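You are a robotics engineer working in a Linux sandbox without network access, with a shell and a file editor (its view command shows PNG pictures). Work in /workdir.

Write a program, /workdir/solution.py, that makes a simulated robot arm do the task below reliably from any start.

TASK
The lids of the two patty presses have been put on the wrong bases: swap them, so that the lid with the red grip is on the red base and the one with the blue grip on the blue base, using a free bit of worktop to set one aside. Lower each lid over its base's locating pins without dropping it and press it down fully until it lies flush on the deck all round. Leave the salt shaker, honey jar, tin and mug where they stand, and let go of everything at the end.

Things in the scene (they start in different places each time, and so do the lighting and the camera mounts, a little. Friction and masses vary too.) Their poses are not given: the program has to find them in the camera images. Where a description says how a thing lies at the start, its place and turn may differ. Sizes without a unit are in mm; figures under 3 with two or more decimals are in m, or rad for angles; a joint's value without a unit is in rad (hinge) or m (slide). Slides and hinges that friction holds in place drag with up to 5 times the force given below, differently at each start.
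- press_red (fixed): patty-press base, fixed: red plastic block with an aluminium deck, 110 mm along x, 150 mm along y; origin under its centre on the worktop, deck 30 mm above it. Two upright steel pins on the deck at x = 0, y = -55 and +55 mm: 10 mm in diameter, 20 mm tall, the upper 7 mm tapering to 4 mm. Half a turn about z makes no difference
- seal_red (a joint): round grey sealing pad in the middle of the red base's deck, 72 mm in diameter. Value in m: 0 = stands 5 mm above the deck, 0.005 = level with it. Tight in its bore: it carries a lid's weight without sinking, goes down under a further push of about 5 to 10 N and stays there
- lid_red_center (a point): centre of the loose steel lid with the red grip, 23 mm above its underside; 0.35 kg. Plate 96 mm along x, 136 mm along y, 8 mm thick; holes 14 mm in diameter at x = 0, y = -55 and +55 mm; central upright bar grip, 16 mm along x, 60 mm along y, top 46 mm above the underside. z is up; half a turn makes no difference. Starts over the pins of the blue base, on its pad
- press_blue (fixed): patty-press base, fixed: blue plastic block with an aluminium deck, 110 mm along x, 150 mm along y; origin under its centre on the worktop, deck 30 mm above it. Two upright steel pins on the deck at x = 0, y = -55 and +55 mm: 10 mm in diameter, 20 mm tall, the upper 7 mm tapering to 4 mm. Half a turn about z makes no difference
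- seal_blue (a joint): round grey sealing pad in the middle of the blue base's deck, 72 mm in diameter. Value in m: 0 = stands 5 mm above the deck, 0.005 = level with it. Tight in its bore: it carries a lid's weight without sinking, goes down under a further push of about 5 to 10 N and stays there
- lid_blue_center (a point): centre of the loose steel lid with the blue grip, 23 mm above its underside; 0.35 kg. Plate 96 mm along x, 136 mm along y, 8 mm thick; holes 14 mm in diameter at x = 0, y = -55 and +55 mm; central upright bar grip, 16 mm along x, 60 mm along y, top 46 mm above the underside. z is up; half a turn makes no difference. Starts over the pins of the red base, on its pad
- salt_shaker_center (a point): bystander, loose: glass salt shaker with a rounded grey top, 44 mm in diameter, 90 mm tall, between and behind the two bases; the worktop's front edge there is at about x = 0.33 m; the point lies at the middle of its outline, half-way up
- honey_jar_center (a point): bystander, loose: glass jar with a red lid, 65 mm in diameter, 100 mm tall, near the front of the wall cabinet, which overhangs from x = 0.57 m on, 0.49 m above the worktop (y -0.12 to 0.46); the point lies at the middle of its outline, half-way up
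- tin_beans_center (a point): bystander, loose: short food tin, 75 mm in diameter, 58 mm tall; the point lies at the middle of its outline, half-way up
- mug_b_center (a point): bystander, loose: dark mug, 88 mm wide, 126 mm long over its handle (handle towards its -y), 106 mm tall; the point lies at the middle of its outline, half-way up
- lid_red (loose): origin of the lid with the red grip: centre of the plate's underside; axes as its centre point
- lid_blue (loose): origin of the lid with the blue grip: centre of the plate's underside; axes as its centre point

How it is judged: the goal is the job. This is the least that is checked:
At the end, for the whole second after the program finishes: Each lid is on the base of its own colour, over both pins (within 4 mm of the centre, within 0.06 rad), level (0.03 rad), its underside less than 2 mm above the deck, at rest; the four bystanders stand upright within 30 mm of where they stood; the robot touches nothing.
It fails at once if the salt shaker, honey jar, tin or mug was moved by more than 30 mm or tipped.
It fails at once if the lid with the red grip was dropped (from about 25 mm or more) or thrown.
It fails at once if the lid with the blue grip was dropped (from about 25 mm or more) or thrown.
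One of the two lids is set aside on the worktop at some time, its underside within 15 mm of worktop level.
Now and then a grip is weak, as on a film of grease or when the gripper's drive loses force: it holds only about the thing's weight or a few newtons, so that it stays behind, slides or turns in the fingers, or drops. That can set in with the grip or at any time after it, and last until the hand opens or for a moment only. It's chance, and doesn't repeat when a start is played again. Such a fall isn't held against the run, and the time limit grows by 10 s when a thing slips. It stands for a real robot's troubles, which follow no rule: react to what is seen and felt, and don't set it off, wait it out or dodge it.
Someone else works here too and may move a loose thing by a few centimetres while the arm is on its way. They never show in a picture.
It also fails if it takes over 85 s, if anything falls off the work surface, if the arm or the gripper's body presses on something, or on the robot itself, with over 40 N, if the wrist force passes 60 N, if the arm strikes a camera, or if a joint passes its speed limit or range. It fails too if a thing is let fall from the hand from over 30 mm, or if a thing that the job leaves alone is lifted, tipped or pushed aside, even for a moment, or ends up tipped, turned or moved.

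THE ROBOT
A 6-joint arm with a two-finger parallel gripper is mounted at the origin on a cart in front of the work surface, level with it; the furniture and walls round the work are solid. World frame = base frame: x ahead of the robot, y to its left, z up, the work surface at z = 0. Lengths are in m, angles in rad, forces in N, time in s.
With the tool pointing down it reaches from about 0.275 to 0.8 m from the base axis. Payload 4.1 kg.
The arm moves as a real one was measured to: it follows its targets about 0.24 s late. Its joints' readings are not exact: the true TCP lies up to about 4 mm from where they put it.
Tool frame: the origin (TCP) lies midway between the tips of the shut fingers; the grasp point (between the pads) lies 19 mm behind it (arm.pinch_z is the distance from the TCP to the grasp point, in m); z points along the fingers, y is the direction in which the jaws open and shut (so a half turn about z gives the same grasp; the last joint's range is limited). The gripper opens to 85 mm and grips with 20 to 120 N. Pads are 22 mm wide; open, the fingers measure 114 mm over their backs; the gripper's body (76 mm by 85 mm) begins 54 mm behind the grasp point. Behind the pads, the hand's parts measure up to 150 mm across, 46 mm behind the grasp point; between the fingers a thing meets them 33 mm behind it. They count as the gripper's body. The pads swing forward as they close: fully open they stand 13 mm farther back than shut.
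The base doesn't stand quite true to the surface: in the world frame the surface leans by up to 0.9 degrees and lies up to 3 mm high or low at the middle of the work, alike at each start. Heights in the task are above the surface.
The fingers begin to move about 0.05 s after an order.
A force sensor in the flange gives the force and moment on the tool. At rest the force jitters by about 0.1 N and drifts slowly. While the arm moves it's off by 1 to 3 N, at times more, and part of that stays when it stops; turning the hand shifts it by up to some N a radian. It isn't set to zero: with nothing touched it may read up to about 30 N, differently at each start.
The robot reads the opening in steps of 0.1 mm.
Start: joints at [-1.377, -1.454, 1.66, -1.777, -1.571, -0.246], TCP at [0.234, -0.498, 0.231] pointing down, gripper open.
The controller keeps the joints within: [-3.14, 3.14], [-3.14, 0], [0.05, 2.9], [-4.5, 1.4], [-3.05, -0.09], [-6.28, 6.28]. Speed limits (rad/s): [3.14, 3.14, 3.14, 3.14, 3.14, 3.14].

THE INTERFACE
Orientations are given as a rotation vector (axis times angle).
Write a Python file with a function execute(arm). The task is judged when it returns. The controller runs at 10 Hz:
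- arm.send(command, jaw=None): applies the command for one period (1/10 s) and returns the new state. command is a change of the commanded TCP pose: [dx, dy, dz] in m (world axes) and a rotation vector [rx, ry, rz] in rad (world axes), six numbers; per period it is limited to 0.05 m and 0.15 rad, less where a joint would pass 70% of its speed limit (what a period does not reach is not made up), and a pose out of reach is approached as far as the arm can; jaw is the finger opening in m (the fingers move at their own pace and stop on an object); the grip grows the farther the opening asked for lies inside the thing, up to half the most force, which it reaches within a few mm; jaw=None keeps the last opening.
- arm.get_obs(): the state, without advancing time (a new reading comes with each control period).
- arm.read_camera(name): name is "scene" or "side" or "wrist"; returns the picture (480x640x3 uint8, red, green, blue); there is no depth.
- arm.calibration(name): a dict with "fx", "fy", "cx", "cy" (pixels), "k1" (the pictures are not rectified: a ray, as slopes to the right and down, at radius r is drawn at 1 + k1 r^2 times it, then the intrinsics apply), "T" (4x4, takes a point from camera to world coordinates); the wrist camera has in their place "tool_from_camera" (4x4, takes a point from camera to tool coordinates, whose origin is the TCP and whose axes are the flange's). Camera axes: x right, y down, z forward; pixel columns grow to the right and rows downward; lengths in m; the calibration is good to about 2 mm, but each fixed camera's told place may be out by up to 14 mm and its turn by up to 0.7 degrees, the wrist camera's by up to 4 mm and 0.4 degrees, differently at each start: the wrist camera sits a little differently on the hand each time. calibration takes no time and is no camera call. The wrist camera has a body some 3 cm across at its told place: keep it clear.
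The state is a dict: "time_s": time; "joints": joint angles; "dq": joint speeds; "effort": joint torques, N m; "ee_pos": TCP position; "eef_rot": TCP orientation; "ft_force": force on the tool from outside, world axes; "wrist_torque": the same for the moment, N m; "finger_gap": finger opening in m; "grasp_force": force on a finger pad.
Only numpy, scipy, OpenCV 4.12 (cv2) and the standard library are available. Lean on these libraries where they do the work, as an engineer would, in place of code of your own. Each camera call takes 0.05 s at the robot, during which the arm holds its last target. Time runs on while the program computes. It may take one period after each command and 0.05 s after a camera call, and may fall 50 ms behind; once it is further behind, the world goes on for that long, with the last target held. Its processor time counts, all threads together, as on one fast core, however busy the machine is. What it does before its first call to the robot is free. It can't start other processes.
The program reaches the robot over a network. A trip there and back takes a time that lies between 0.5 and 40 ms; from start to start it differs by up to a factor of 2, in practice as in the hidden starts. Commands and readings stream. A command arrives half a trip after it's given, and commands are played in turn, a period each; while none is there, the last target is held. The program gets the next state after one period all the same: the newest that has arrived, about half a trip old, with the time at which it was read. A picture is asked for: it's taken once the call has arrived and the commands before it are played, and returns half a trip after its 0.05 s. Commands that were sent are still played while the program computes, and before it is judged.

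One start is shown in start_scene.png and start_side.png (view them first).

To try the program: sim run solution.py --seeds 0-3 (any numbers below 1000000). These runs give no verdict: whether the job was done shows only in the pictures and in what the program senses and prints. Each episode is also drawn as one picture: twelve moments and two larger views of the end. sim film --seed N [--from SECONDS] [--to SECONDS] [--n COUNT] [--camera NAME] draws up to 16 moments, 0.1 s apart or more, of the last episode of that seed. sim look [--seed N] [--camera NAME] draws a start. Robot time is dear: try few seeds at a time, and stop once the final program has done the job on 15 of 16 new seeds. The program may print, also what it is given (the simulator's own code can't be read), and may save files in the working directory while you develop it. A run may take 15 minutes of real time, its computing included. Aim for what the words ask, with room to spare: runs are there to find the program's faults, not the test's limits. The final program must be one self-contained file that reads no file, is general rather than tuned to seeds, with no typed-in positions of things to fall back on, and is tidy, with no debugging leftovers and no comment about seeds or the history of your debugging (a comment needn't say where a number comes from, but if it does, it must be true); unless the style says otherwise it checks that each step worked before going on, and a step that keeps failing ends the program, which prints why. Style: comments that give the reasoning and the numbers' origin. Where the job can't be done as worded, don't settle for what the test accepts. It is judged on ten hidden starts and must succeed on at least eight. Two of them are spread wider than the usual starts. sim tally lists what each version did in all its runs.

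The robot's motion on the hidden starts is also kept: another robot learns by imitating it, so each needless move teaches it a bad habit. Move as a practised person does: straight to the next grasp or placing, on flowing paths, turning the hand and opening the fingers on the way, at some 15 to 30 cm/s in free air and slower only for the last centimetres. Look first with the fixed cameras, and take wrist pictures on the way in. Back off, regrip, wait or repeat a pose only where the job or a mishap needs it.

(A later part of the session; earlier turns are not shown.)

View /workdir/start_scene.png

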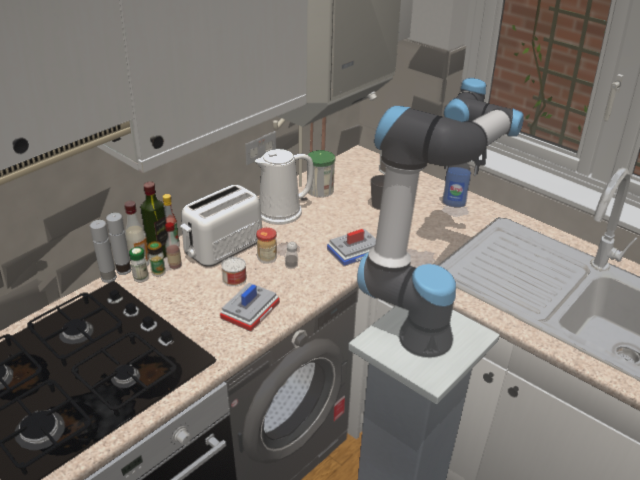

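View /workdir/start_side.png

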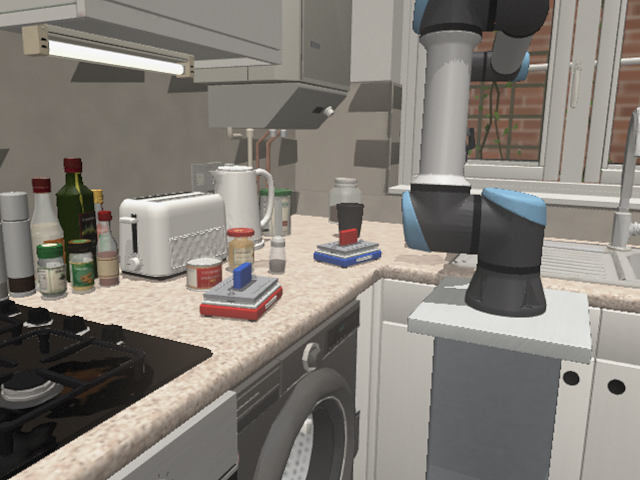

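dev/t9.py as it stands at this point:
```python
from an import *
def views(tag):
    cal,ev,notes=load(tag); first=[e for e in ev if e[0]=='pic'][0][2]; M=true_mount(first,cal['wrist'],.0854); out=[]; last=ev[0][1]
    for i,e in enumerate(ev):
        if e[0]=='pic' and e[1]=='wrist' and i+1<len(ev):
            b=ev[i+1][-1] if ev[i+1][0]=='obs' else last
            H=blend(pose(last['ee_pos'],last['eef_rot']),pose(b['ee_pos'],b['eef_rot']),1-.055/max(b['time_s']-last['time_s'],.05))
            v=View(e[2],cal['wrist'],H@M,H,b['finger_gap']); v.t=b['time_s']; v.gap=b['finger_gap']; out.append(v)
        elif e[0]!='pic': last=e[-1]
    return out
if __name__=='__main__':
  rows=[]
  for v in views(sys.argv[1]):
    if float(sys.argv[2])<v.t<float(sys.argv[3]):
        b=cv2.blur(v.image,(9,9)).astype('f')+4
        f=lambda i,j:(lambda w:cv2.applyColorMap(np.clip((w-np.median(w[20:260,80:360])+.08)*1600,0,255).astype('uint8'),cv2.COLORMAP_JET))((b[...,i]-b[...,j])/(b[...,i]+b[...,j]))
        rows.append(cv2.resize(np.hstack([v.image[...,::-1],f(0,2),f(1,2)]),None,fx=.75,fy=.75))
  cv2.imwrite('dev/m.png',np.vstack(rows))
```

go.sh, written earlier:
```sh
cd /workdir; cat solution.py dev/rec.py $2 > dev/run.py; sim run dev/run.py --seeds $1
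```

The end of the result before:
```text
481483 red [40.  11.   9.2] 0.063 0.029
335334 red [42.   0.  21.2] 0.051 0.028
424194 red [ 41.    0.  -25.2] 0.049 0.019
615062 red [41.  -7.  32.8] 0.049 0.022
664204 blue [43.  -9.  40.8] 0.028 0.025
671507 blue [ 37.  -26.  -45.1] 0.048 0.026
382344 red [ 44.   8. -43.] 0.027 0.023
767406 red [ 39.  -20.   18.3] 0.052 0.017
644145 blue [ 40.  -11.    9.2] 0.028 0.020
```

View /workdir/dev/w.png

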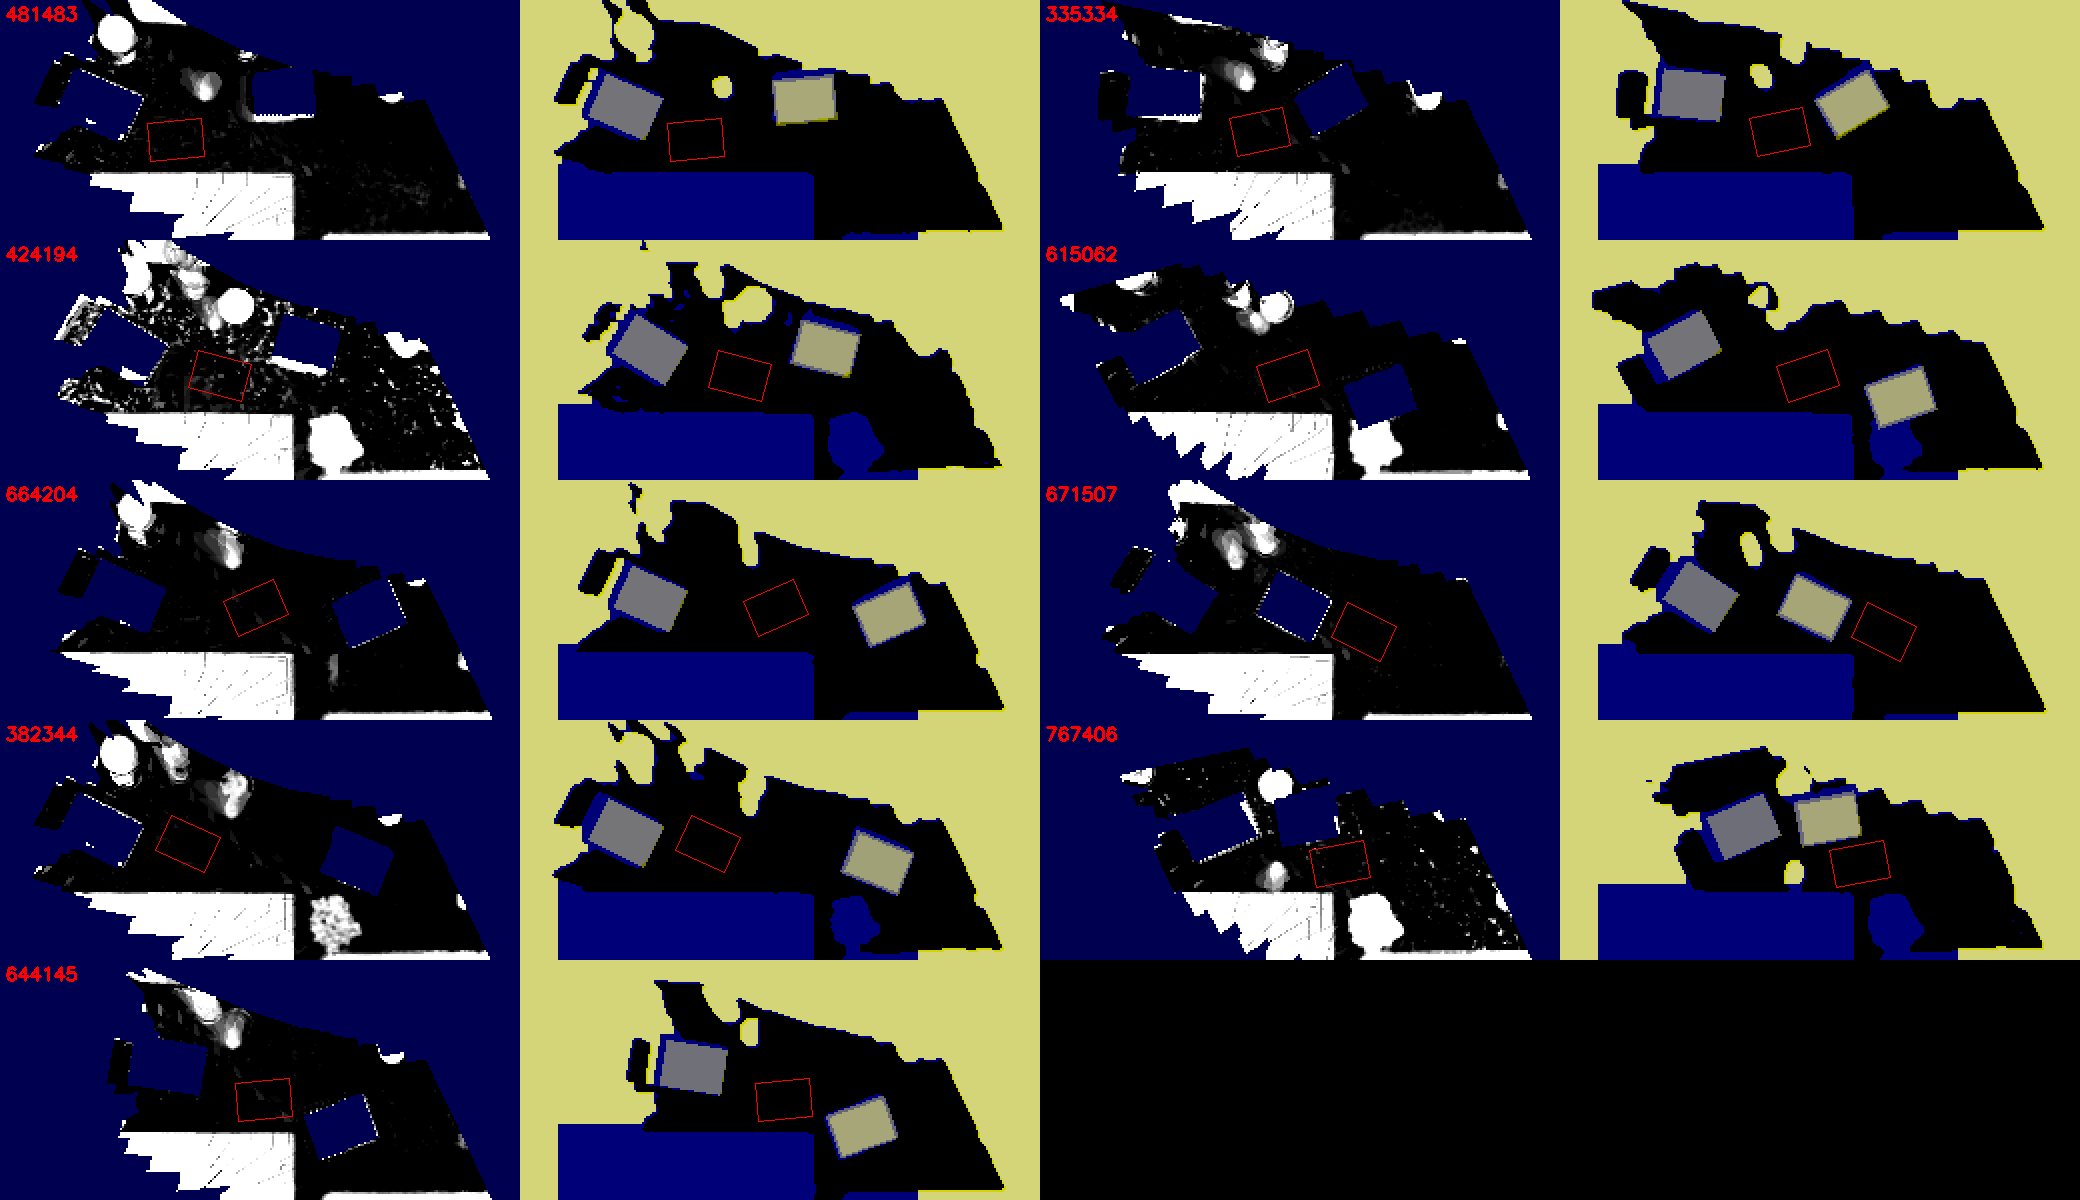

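```bash
cd /workdir; cat > dev/short.py <<'E'
_st=Robot.step
def _step(self,T=None):
    if self.states[-1]['time_s']>45: raise Failure('dev time cap')
    _st(self,T)
Robot.step=_step
E
bash dev/go.sh 2,3,4,22 dev/short.py
```

```text
seed 2: ran (24.71 s, 0.46 s of it while the program computed)
  peaks (forces smoothed over 0.04 s; joint_speed as a share of its limit): {'wrist_N': 21.61, 'joint_speed': 0.37}
  printed:
    tag 603456
      4.3 s  red lid gripped at [ 0.4793 -0.1349  0.0388]
      7.0 s  red lid set aside at [ 0.41  -0.3    0.002], expected z 0.0015 got 0.0022
     10.7 s  blue lid gripped at [0.4881 0.1737 0.0422]
     14.9 s  blue lid pressed home with 20 N: 0.7 mm off centre, 0.4 mm above the deck
     17.4 s  red lid gripped at [ 0.4105 -0.3004  0.0023]
     22.2 s  red lid pressed home with 24 N: 0.6 mm off centre, -0.2 mm above the deck
     23.4 s  done: both lids lie flush on their own bases
seed 3: ran (27.52 s, 0.34 s of it while the program computed)
  peaks (forces smoothed over 0.04 s; joint_speed as a share of its limit): {'wrist_N': 20.3, 'joint_speed': 0.38}
  printed:
    tag 481483
      5.4 s  red lid gripped at [0.4773 0.2818 0.0426]
      8.8 s  red lid set aside at [0.4   0.11  0.006], expected z 0.0070 got 0.0064
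     11.9 s  blue lid gripped at [ 0.4957 -0.1606  0.0382]
     18.5 s  blue lid pressed home with 21 N: 1.1 mm off centre, 0.4 mm above the deck
     21.2 s  red lid gripped at [0.4004 0.11   0.0065]
     24.9 s  red lid pressed home with 19 N: 0.2 mm off centre, 0.5 mm above the deck
     26.2 s  done: both lids lie flush on their own bases
seed 4: ran (27.55 s, 0.36 s of it while the program computed)
  peaks (forces smoothed over 0.04 s; joint_speed as a share of its limit): {'wrist_N': 38.82, 'joint_speed': 0.39}
  printed:
    tag 423592
      5.0 s  blue lid gripped at [0.4408 0.1961 0.0415]
      8.1 s  blue lid set aside at [0.4   0.01  0.005], expected z 0.0054 got 0.0053
     10.9 s  red lid gripped at [ 0.384  -0.2136  0.0372]
     11.3 s  red lid has slid by 6 mm in the fingers
     11.6 s  red lid: slipped out of the fingers
     14.5 s  red lid gripped at [ 0.3835 -0.2135  0.0374]
     19.1 s  red lid pressed home with 21 N: 0.2 mm off centre, 0.3 mm above the deck
     21.7 s  blue lid gripped at [0.4007 0.0102 0.0051]
     25.0 s  blue lid pressed home with 37 N: 0.7 mm off centre, 1.3 mm above the deck
     26.2 s  done: both lids lie flush on their own bases
seed 22: ran (23.38 s, 0.38 s of it while the program computed)
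  peaks (forces smoothed over 0.04 s; joint_speed as a share of its limit): {'wrist_N': 21.18, 'joint_speed': 0.35}
  printed:
    tag 767406
      3.9 s  blue lid gripped at [ 0.4973 -0.1267  0.0387]
      6.6 s  blue lid set aside at [ 0.4   -0.25   0.003], expected z 0.0020 got 0.0031
     10.0 s  red lid gripped at [0.4821 0.0875 0.0409]
     13.7 s  red lid pressed home with 20 N: 0.5 mm off centre, 0.7 mm above the deck
     16.4 s  blue lid gripped at [ 0.4004 -0.25    0.0031]
     20.9 s  blue lid pressed home with 19 N: 0.2 mm off centre, -0.1 mm above the deck
     22.1 s  done: both lids lie flush on their own bases
seed 2 drawn, picture: /workdir/pics/film_23_2.png
seed 3 drawn, picture: /workdir/pics/film_23_3.png
seed 4 drawn, picture: /workdir/pics/film_23_4.png
seed 22 drawn, picture: /workdir/pics/film_23_22.png
4 run
```

```bash
cd /workdir; python3 dev/an.py t 423592 10.5 14.6; python3 dev/an.py t 423592 22.9 25.3; echo; python3 dev/an.py t 481483 14.3 18.6; python3 dev/an.py m 603456 481483 423592 767406
```

View /workdir/pics/film_23_4.png

View /workdir/dev/w.png

```text
10.51 [ 384.2 -212.8   49.8] [ 384.2 -213.    51.5] v 38 F[-0.2  2.1  0.2] gap 47.6 0
10.61 [ 384.2 -212.8   49.8] [ 384.2 -212.9   50.2] v 13 F[0.1 2.6 0.5] gap 33.0 0
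10.71 [ 384.2 -212.8   49.8] [ 384.2 -212.8   49.9] v  3 F[0.2 2.3 0.3] gap 18.0 0
10.81 [ 384.2 -212.8   49.8] [ 384.3 -212.9   49.9] v  1 F[-1.5  2.4  2.9] gap 15.2 62
10.88       held red True [ 0.2 -0.8 -0.7 -0.4  0.4  0.2] 
10.98 [ 384.2 -212.8   54.3] [ 384.3 -212.9   49.9] v  0 F[-0.8  2.   1.7] gap 15.2 62
11.08 [ 384.2 -212.8   65.8] [ 384.1 -212.6   50.7] v  9 F[ 0.2  2.2 -2.6] gap 15.6 30
11.18 [ 384.2 -212.6   88.3] [ 384.1 -212.6   54.9] v 42 F[ 0.4  1.4 -3.5] gap 15.6 26
11.26       held red True [ 0.3 -0.9 -6.6 -0.1  0.3  0.2] 
11.36 [ 386.4 -197.   105.4] [ 384.4 -212.8   73.6] v107 F[-1.2  1.8 -2.3] gap 15.2 25
11.46 [ 389.5 -174.3  113.2] [ 385.  -209.2   84.9] v119 F[ 0.3  1.2 -0.3] gap 12.3 0
11.56 [ 394.3 -138.5  118.2] [ 386.8 -198.5   96.7] v160 F[-0.7  0.7 -0.2] gap 0.1 0
11.66 [ 394.3 -138.5  118.2] [ 390.  -179.1  106.3] v219 F[0.9 2.9 0. ] gap 0.0 0
11.76 [ 394.3 -138.5  118.2] [ 392.6 -159.7  112.5] v205 F[ 0.3  3.9 -0.4] gap 0.0 0
11.86 [ 394.3 -138.5  118.2] [ 393.7 -148.6  115.6] v117 F[0.1 2.  0.2] gap 0.0 0
11.96 [ 394.3 -138.5  118.2] [ 394.1 -143.1  117.1] v 57 F[-0.   2.1  0.5] gap 0.0 0
12.06 [ 394.3 -138.5  118.2] [ 394.2 -140.5  117.7] v 26 F[ 0.1  1.9 -0.2] gap 0.0 0
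12.16 [ 394.3 -138.5  118.2] [ 394.3 -139.4  118. ] v 12 F[0.4 2.2 0.1] gap 0.0 0
12.26 [ 394.3 -138.5  118.2] [ 394.3 -138.9  118.1] v  5 F[ 0.5  2.6 -0.1] gap 2.4 0
12.36 [ 394.3 -138.5  118.2] [ 394.3 -138.6  118.1] v  2 F[0.5 2.  0.1] gap 17.0 0
12.46 [ 394.3 -138.5  118.2] [ 394.3 -138.5  118.2] v  1 F[0.6 2.1 0.1] gap 32.0 0
12.56 [ 394.3 -138.5  118.2] [ 394.3 -138.5  118.2] v  0 F[ 0.4  2.2 -0.1] gap 47.0 0
12.63       track red True [ 384.  -213.3   37.7   -0.2   -0.3  -22.5] [[ 0.1 -2.  -0.1 16.8]]
12.73 [ 393.8 -141.8  120.9] [ 394.3 -138.5  118.2] v  0 F[ 0.6  2.3 -0.2] gap 50.0 0
12.83 [ 391.4 -158.4  123.9] [ 394.2 -139.3  118.8] v 10 F[ 0.9  2.6 -0.6] gap 50.0 0
12.91       track red True [ 383.9 -213.5   37.9   -0.2   -0.3  -22.6] [[ 0.1 -2.  -0.1 16.8]]
13.01 [ 387.4 -186.5  124. ] [ 392.9 -149.5  121.8] v 61 F[0.7 3.2 0.7] gap 50.0 0
13.11 [ 384.2 -208.7  115. ] [ 391.5 -160.5  122.8] v112 F[ 0.7  3.8 -0.4] gap 50.0 0
13.18       track red True [ 383.6 -213.    39.2   -1.3    0.1  -22.4] [[ 0.1 -2.  -0.1 16.8]]
13.34 [ 383.4 -212.5   97.3] [ 386.5 -196.3  117.7] v156 F[-1.4  2.5  1.3] gap 50.0 0
13.44 [ 383.5 -212.6   76.4] [ 385.3 -204.   112.2] v 96 F[0.5 2.4 1.9] gap 50.0 0
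13.52       track red True [ 383.6 -212.3   36.4    0.9    0.3  -22.5] [[ 0.1 -2.  -0.1 16.8]]
13.62 [ 383.6 -212.5   60.8] [ 384.2 -210.5   91.2] v126 F[-0.5  2.9 -0.2] gap 50.0 0
13.72 [ 383.6 -212.5   50.4] [ 384.  -211.8   79.9] v113 F[-0.2  2.3  0.3] gap 50.0 0
13.79       track red True [ 383.3 -212.7   37.9    0.4    0.7  -22.4] [[ 0.1 -2.  -0.1 16.8]]
13.89 [ 383.4 -212.8   49.9] [ 383.7 -212.4   61. ] v108 F[ 0.4  2.3 -0.3] gap 50.0 0
13.99 [ 383.4 -212.8   49.9] [ 383.6 -212.6   55.3] v 58 F[0.4 2.2 0.2] gap 50.0 0
14.07       track red True [ 383.4 -212.5   37.6    0.2    0.8  -22.3] [[ 0.1 -2.  -0.1 16.8]]
14.17 [ 383.6 -212.6   49.6] [ 383.5 -212.7   51.3] v 23 F[0.5 2.  0.3] gap 47.6 0
14.27 [ 383.6 -212.6   49.6] [ 383.5 -212.7   50.4] v  8 F[0.3 2.7 0.1] gap 33.0 0
14.37 [ 383.6 -212.6   49.6] [ 383.5 -212.7   50. ] v  5 F[0.3 2.2 0.5] gap 18.0 0
14.47 [ 383.6 -212.6   49.6] [ 383.6 -212.7   49.9] v  1 F[-2.   3.6  6.2] gap 15.2 62
14.54       held red True [ 0.3 -0.8 -0.5 -0.9  0.2  0.2] 
22.91 [ 385.7 -193.    92.5] [ 391.5 -132.5   94.5] v267 F[ 0.9  1.6 -2.9] gap 15.2 58
23.01 [ 384.5 -209.8   89.3] [ 389.8 -154.5   94.1] v221 F[ 0.2  3.4 -3. ] gap 15.2 58
23.11 [ 384.1 -212.3   74. ] [ 388.1 -177.    92.6] v225 F[-0.7  1.7 -2.7] gap 15.2 58
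23.19       held blue True [ 0.4 -0.5 -0.6 -0.2  0.3  0.1] 
23.29 [ 384.  -212.3   62.9] [ 385.4 -202.4   82. ] v151 F[-0.3  2.4 -2.7] gap 15.2 58
23.39 [ 383.9 -212.3   57.1] [ 384.7 -207.7   75.2] v 87 F[ 0.3  1.6 -2.8] gap 15.2 58
23.49 [ 383.9 -212.3   51.5] [ 384.3 -210.2   67.8] v 78 F[ 0.2  1.8 -3. ] gap 15.2 58
23.57       held blue True [ 0.4  0.2 -0.3  0.6  0.3  0. ] 
23.68 [ 383.6 -212.8   48.5] [ 383.9 -212.4   57.1] v 60 F[-2.6 -3.5 -1.7] gap 15.2 59
23.77 [ 383.6 -212.8   48.5] [ 383.7 -212.6   53.4] v 37 F[-1.  -1.4 -2.3] gap 15.2 59
23.88 [ 383.6 -212.8   48.5] [ 383.6 -212.6   50.8] v 26 F[-0.6  0.7 -1.9] gap 15.2 58
23.96       held blue True [ 0.4  0.2 -0.1  1.3  0.4 -0.2] 
24.06 [ 383.6 -212.8   47.3] [ 383.7 -212.9   49.3] v  9 F[-1.7  3.   7.6] gap 15.2 60
24.16 [ 383.6 -212.8   46.1] [ 383.8 -212.9   48.7] v  6 F[-1.5  3.   7.5] gap 15.2 60
24.26 [ 383.6 -212.8   44.9] [ 383.8 -212.9   47.9] v  8 F[-1.7  3.4  7.4] gap 15.2 60
24.36 [ 383.6 -212.8   43.7] [ 383.8 -212.9   46.9] v 10 F[-1.4  3.7  7.1] gap 15.2 60
24.46 [ 383.5 -212.7   43.6] [ 383.8 -213.    45.8] v 10 F[-2.1  2.6 12. ] gap 15.2 61
24.56 [ 383.5 -212.7   43.6] [ 383.9 -213.2   45.3] v  6 F[-6.   5.3 26.4] gap 15.2 63
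24.66 [ 383.4 -212.7   43.6] [ 384.2 -213.4   45.3] v  3 F[-7.4  6.9 34.4] gap 15.2 64
24.74       held blue True [ 0.3  0.6  0.4  2.7  0.6 -0.1] 
24.84 [ 383.4 -212.7   45.2] [ 384.1 -213.4   45. ] v  2 F[-0.4  1.8 -0.4] gap 17.7 0
24.94 [ 383.4 -212.7   45.2] [ 383.5 -212.7   44.1] v 13 F[-0.1  2.1  0.1] gap 32.2 0
25.12 [ 383.4 -212.7   48.2] [ 383.4 -212.7   44.9] v  4 F[0.3 2.1 0.1] gap 50.0 0
25.23 [ 383.4 -212.7   56.2] [ 383.4 -212.6   45.8] v  9 F[ 0.2  2.1 -0.5] gap 50.0 0

14.36 [478.5 283.2  83.4] [480.5 262.7 120.1] v190 F[ 0.2 -0.7 -2.8] gap 15.5 42
14.46 [478.5 283.2  70.9] [479.7 273.  106.2] v173 F[ 0.1  0.6 -3.2] gap 15.5 42
14.53       held blue True [ 0.1 -0.6 -0.6 -0.1  0.3  0. ] 
14.63 [478.6 283.6  62.7] [478.8 280.5  83.7] v136 F[-0.6 -1.1 -4.4] gap 15.5 42
14.73 [478.6 283.6  58.3] [478.6 282.1  75.2] v 87 F[-0.2 -0.6 -2.9] gap 15.5 42
14.83 [478.6 283.6  55.1] [478.5 282.9  68. ] v 72 F[-0.4 -1.6 -3.3] gap 15.5 42
14.93 [478.6 283.6  54.2] [478.5 283.2  62.4] v 57 F[-0.3 -1.1 -3.5] gap 15.5 42
15.03 [478.6 283.6  54.2] [478.4 283.4  58.4] v 40 F[-0.4 -1.6 -4.3] gap 15.5 42
15.13 [478.6 283.6  54.2] [478.4 283.5  56.1] v 23 F[ 0.1 -1.  -3.4] gap 15.5 42
15.22       held blue True [-0.  -0.4 -0.8 -0.9  0.1  0.4] 
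15.32 [478.6 283.6  53. ] [478.6 283.6  54.9] v  6 F[-1.3 -1.   4.3] gap 15.5 42
15.42 [478.6 283.6  51.8] [478.7 283.7  54.5] v  5 F[-0.9 -0.8  4.3] gap 15.5 42
15.52 [478.6 283.6  50.6] [478.7 283.7  53.7] v  8 F[-0.5 -0.6  4. ] gap 15.5 42
15.62 [478.6 283.6  49.7] [478.7 283.7  52.7] v 10 F[-0.8 -0.2  4.5] gap 15.5 42
15.72 [478.6 283.6  49.7] [478.6 283.7  51.6] v 11 F[-0.1 -0.6  4. ] gap 15.6 42
15.82 [478.6 283.6  49.7] [478.7 283.8  51. ] v  7 F[-1.8 -1.2  8.6] gap 15.6 42
15.92 [478.5 283.6  49.6] [478.7 283.8  50.6] v  3 F[-1.8 -1.3  8.6] gap 15.6 42
16.02 [478.5 283.6  49.2] [478.7 283.8  50.4] v  2 F[-2.  -1.5  8.6] gap 15.6 42
16.12 [478.5 283.6  49. ] [478.7 283.8  50.2] v  2 F[-2.1 -1.3  8.6] gap 15.6 42
16.22 [478.5 283.6  48.8] [478.7 283.8  49.9] v  3 F[-2.1 -1.3  8.8] gap 15.6 42
16.32 [478.5 283.6  48.5] [478.7 283.8  49.7] v  2 F[-1.9 -1.1  8.8] gap 15.6 42
16.42 [478.4 283.5  48.3] [478.7 283.8  49.4] v  2 F[-2.2 -1.2  8.9] gap 15.6 42
16.52 [478.4 283.5  48. ] [478.7 283.8  49.2] v  2 F[-2.  -1.   8.6] gap 15.6 42
16.62 [478.4 283.5  47.8] [478.7 283.8  49. ] v  2 F[-1.9 -0.9  8.6] gap 15.6 42
16.72 [478.4 283.5  47.6] [478.7 283.8  48.7] v  2 F[-1.7 -1.   8.5] gap 15.6 42
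16.82 [478.4 283.5  47.3] [478.7 283.8  48.5] v  2 F[-2.1 -1.   8.4] gap 15.6 42
16.92 [478.3 283.5  47.1] [478.7 283.8  48.3] v  2 F[-2.  -0.5  8.5] gap 15.6 42
17.02 [478.3 283.5  46.9] [478.7 283.8  48.1] v  2 F[-1.6 -0.4  8.7] gap 15.6 42
17.12 [478.3 283.5  46.7] [478.6 283.8  47.8] v  2 F[-1.1 -0.6  8.5] gap 15.6 42
17.22 [478.3 283.5  46.4] [478.6 283.8  47.6] v  2 F[-1.  -0.2  8.7] gap 15.6 42
17.32 [478.3 283.6  46.2] [478.6 283.8  47.4] v  2 F[-0.8 -0.2  8.5] gap 15.6 42
17.42 [478.3 283.6  46. ] [478.6 283.8  47.2] v  2 F[-1.  -0.2  8.8] gap 15.6 42
17.52 [478.3 283.6  45.8] [478.6 283.8  47. ] v  2 F[-0.9 -0.   8.4] gap 15.6 42
17.62 [478.3 283.6  45.6] [478.6 283.8  46.7] v  2 F[-0.8 -0.2  8.6] gap 15.6 42
17.72 [478.2 283.6  45.3] [478.6 283.8  46.5] v  2 F[-1.  -0.1  8.7] gap 15.6 42
17.82 [478.2 283.6  45.1] [478.6 283.8  46.3] v  2 F[-0.6 -0.1  8.8] gap 15.6 42
17.92 [478.2 283.6  44.9] [478.7 283.8  46.2] v  1 F[-1.8 -1.1 12.8] gap 15.6 42
18.02 [478.2 283.6  44.8] [478.7 283.8  46.2] v  1 F[-3.1 -2.1 15.7] gap 15.6 42
18.12 [478.2 283.6  44.8] [478.8 283.8  46.1] v  1 F[-3.7 -2.4 17.9] gap 15.7 42
18.19       held blue True [-0.1 -1.1  3.7 -0.4  0.5  0. ] 
18.29 [478.2 283.6  46.1] [478.8 283.9  46.1] v  1 F[ 5.6 -2.6 10.3] gap 17.0 5
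18.39 [478.2 283.6  46.1] [478.6 283.6  45.6] v  6 F[ 0.2 -1.4 -0.2] gap 31.4 0
18.57 [478.2 283.6  50.6] [478.2 283.6  45.8] v  3 F[ 0.7 -1.3 -0.7] gap 50.0 0
```

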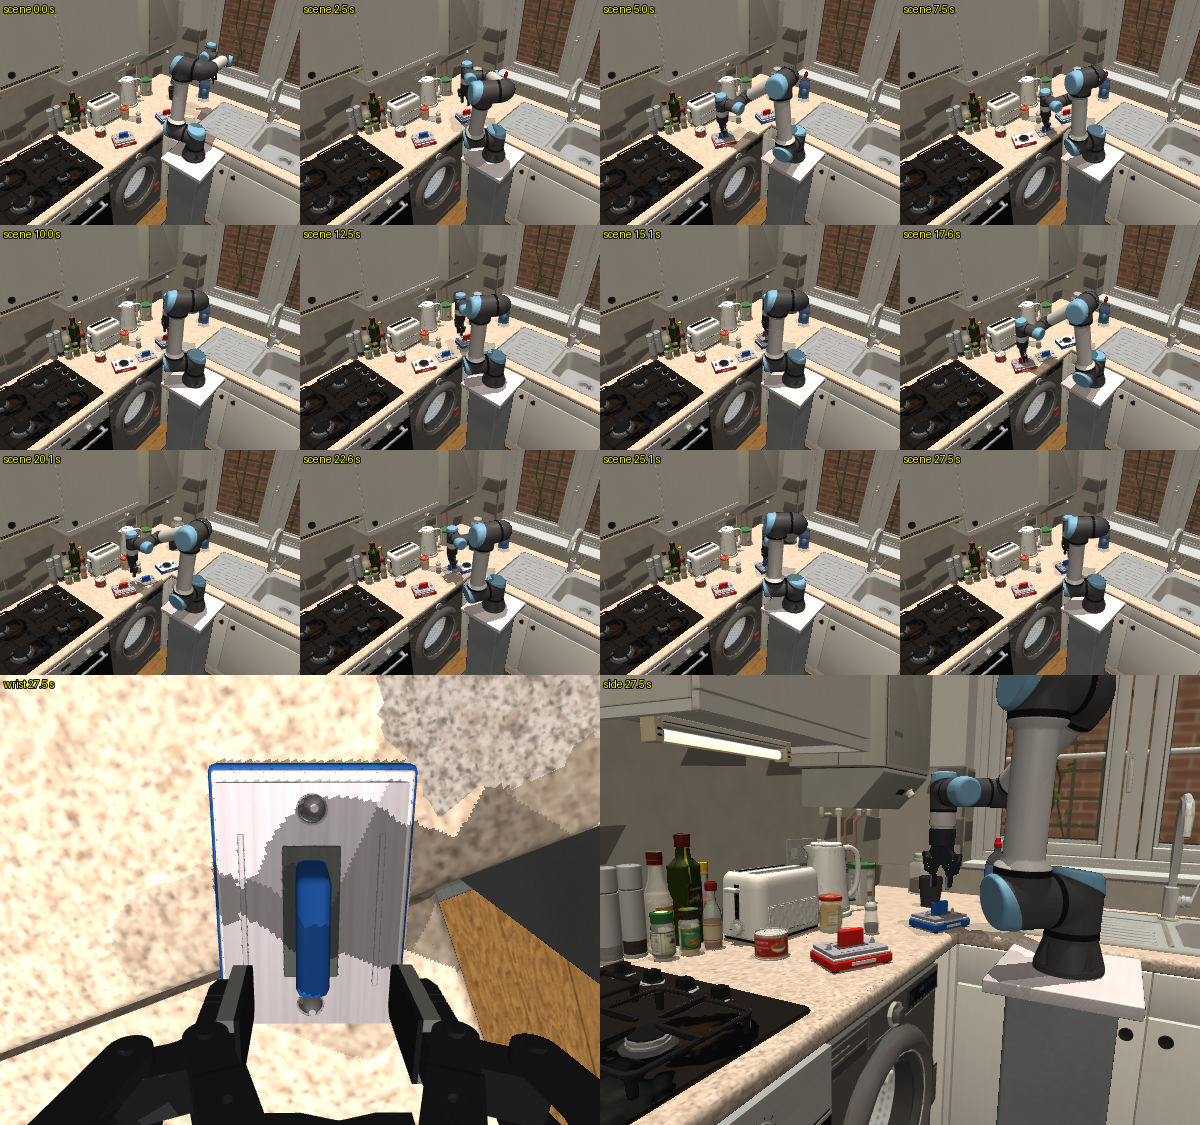

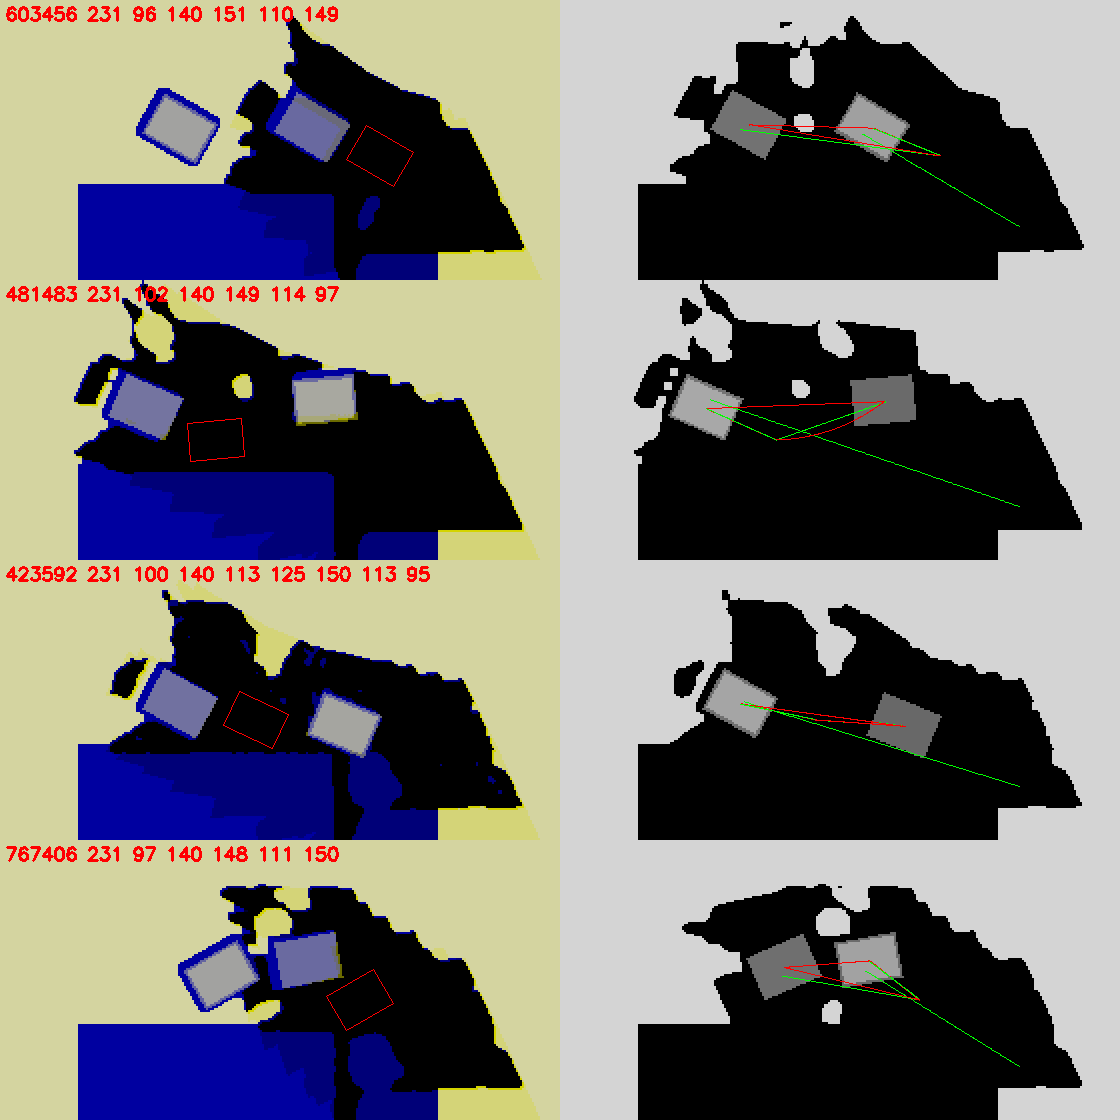

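```bash
cd /workdir; cat > dev/t12.py <<'E'
from t9 import *
tag=sys.argv[1]; V=views(tag); notes=load(tag)[2]; out=[]
for t in map(float,sys.argv[2:]):
    v=min(V,key=lambda v:abs(v.t-t)); n=min([n for n in notes if n[0]=='held'],key=lambda n:abs(n[1]-t))
    f=fit_lid(v,v.hand@inv(GRASP)@n[4],n[2],HELD_DOUBT); T=f.pose; print(v.t,show(T),show(GRASP@inv(v.hand)@T),f[1:])
    s=3; im=cv2.resize(v.image[...,::-1],None,fx=s,fy=s,interpolation=cv2.INTER_CUBIC)
    for b in LID:
        p,px,nn,_=find_edges(v,T,b,n[2],[(T,GRIP)] if b is not GRIP else [],3); e=((px-v.project(apply(T,p)))*nn).sum(1)
        for q,ee in zip(px,e): cv2.circle(im,tuple(((q+.5)*s-.5).round().astype(int)),2,(0,200,0) if abs(ee)<1 else (0,0,255),-1)
    out.append(im[240:1300,520:1580])
cv2.imwrite('dev/m.png',np.vstack([np.hstack(out[:2]),np.hstack(out[2:4])]))
E
python3 dev/t12.py 423592 23.19 23.96 24.74 25.0
```

View /workdir/dev/m.png

```text
23.1917 [ 387.7 -182.5   78.6   -0.1    1.   -22.5] [ 0.4 -0.5 -0.7 -0.3  0.3  0.1] (118, 0.8489208633093526, array([0., 0., 0.]))
23.9583 [ 383.9 -212.6   38.3    1.3    0.8  -22.6] [ 0.4  0.3 -0.2  1.4  0.5 -0.2] (89, 0.644927536231884, array([0., 0., 0.]))
24.7417 [ 384.6 -212.8   34.1    3.1   -0.2  -22.3] [0.2 0.8 0.8 3.7 0.  0.1] (102, 0.7183098591549296, array([0., 0., 0.]))
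25.025 [ 384.5 -213.    33.2    1.8    0.5  -22.2] [1.2 0.3 1.  2.3 0.3 0.1] (129, 0.712707182320442, array([0., 0., 0.]))
```

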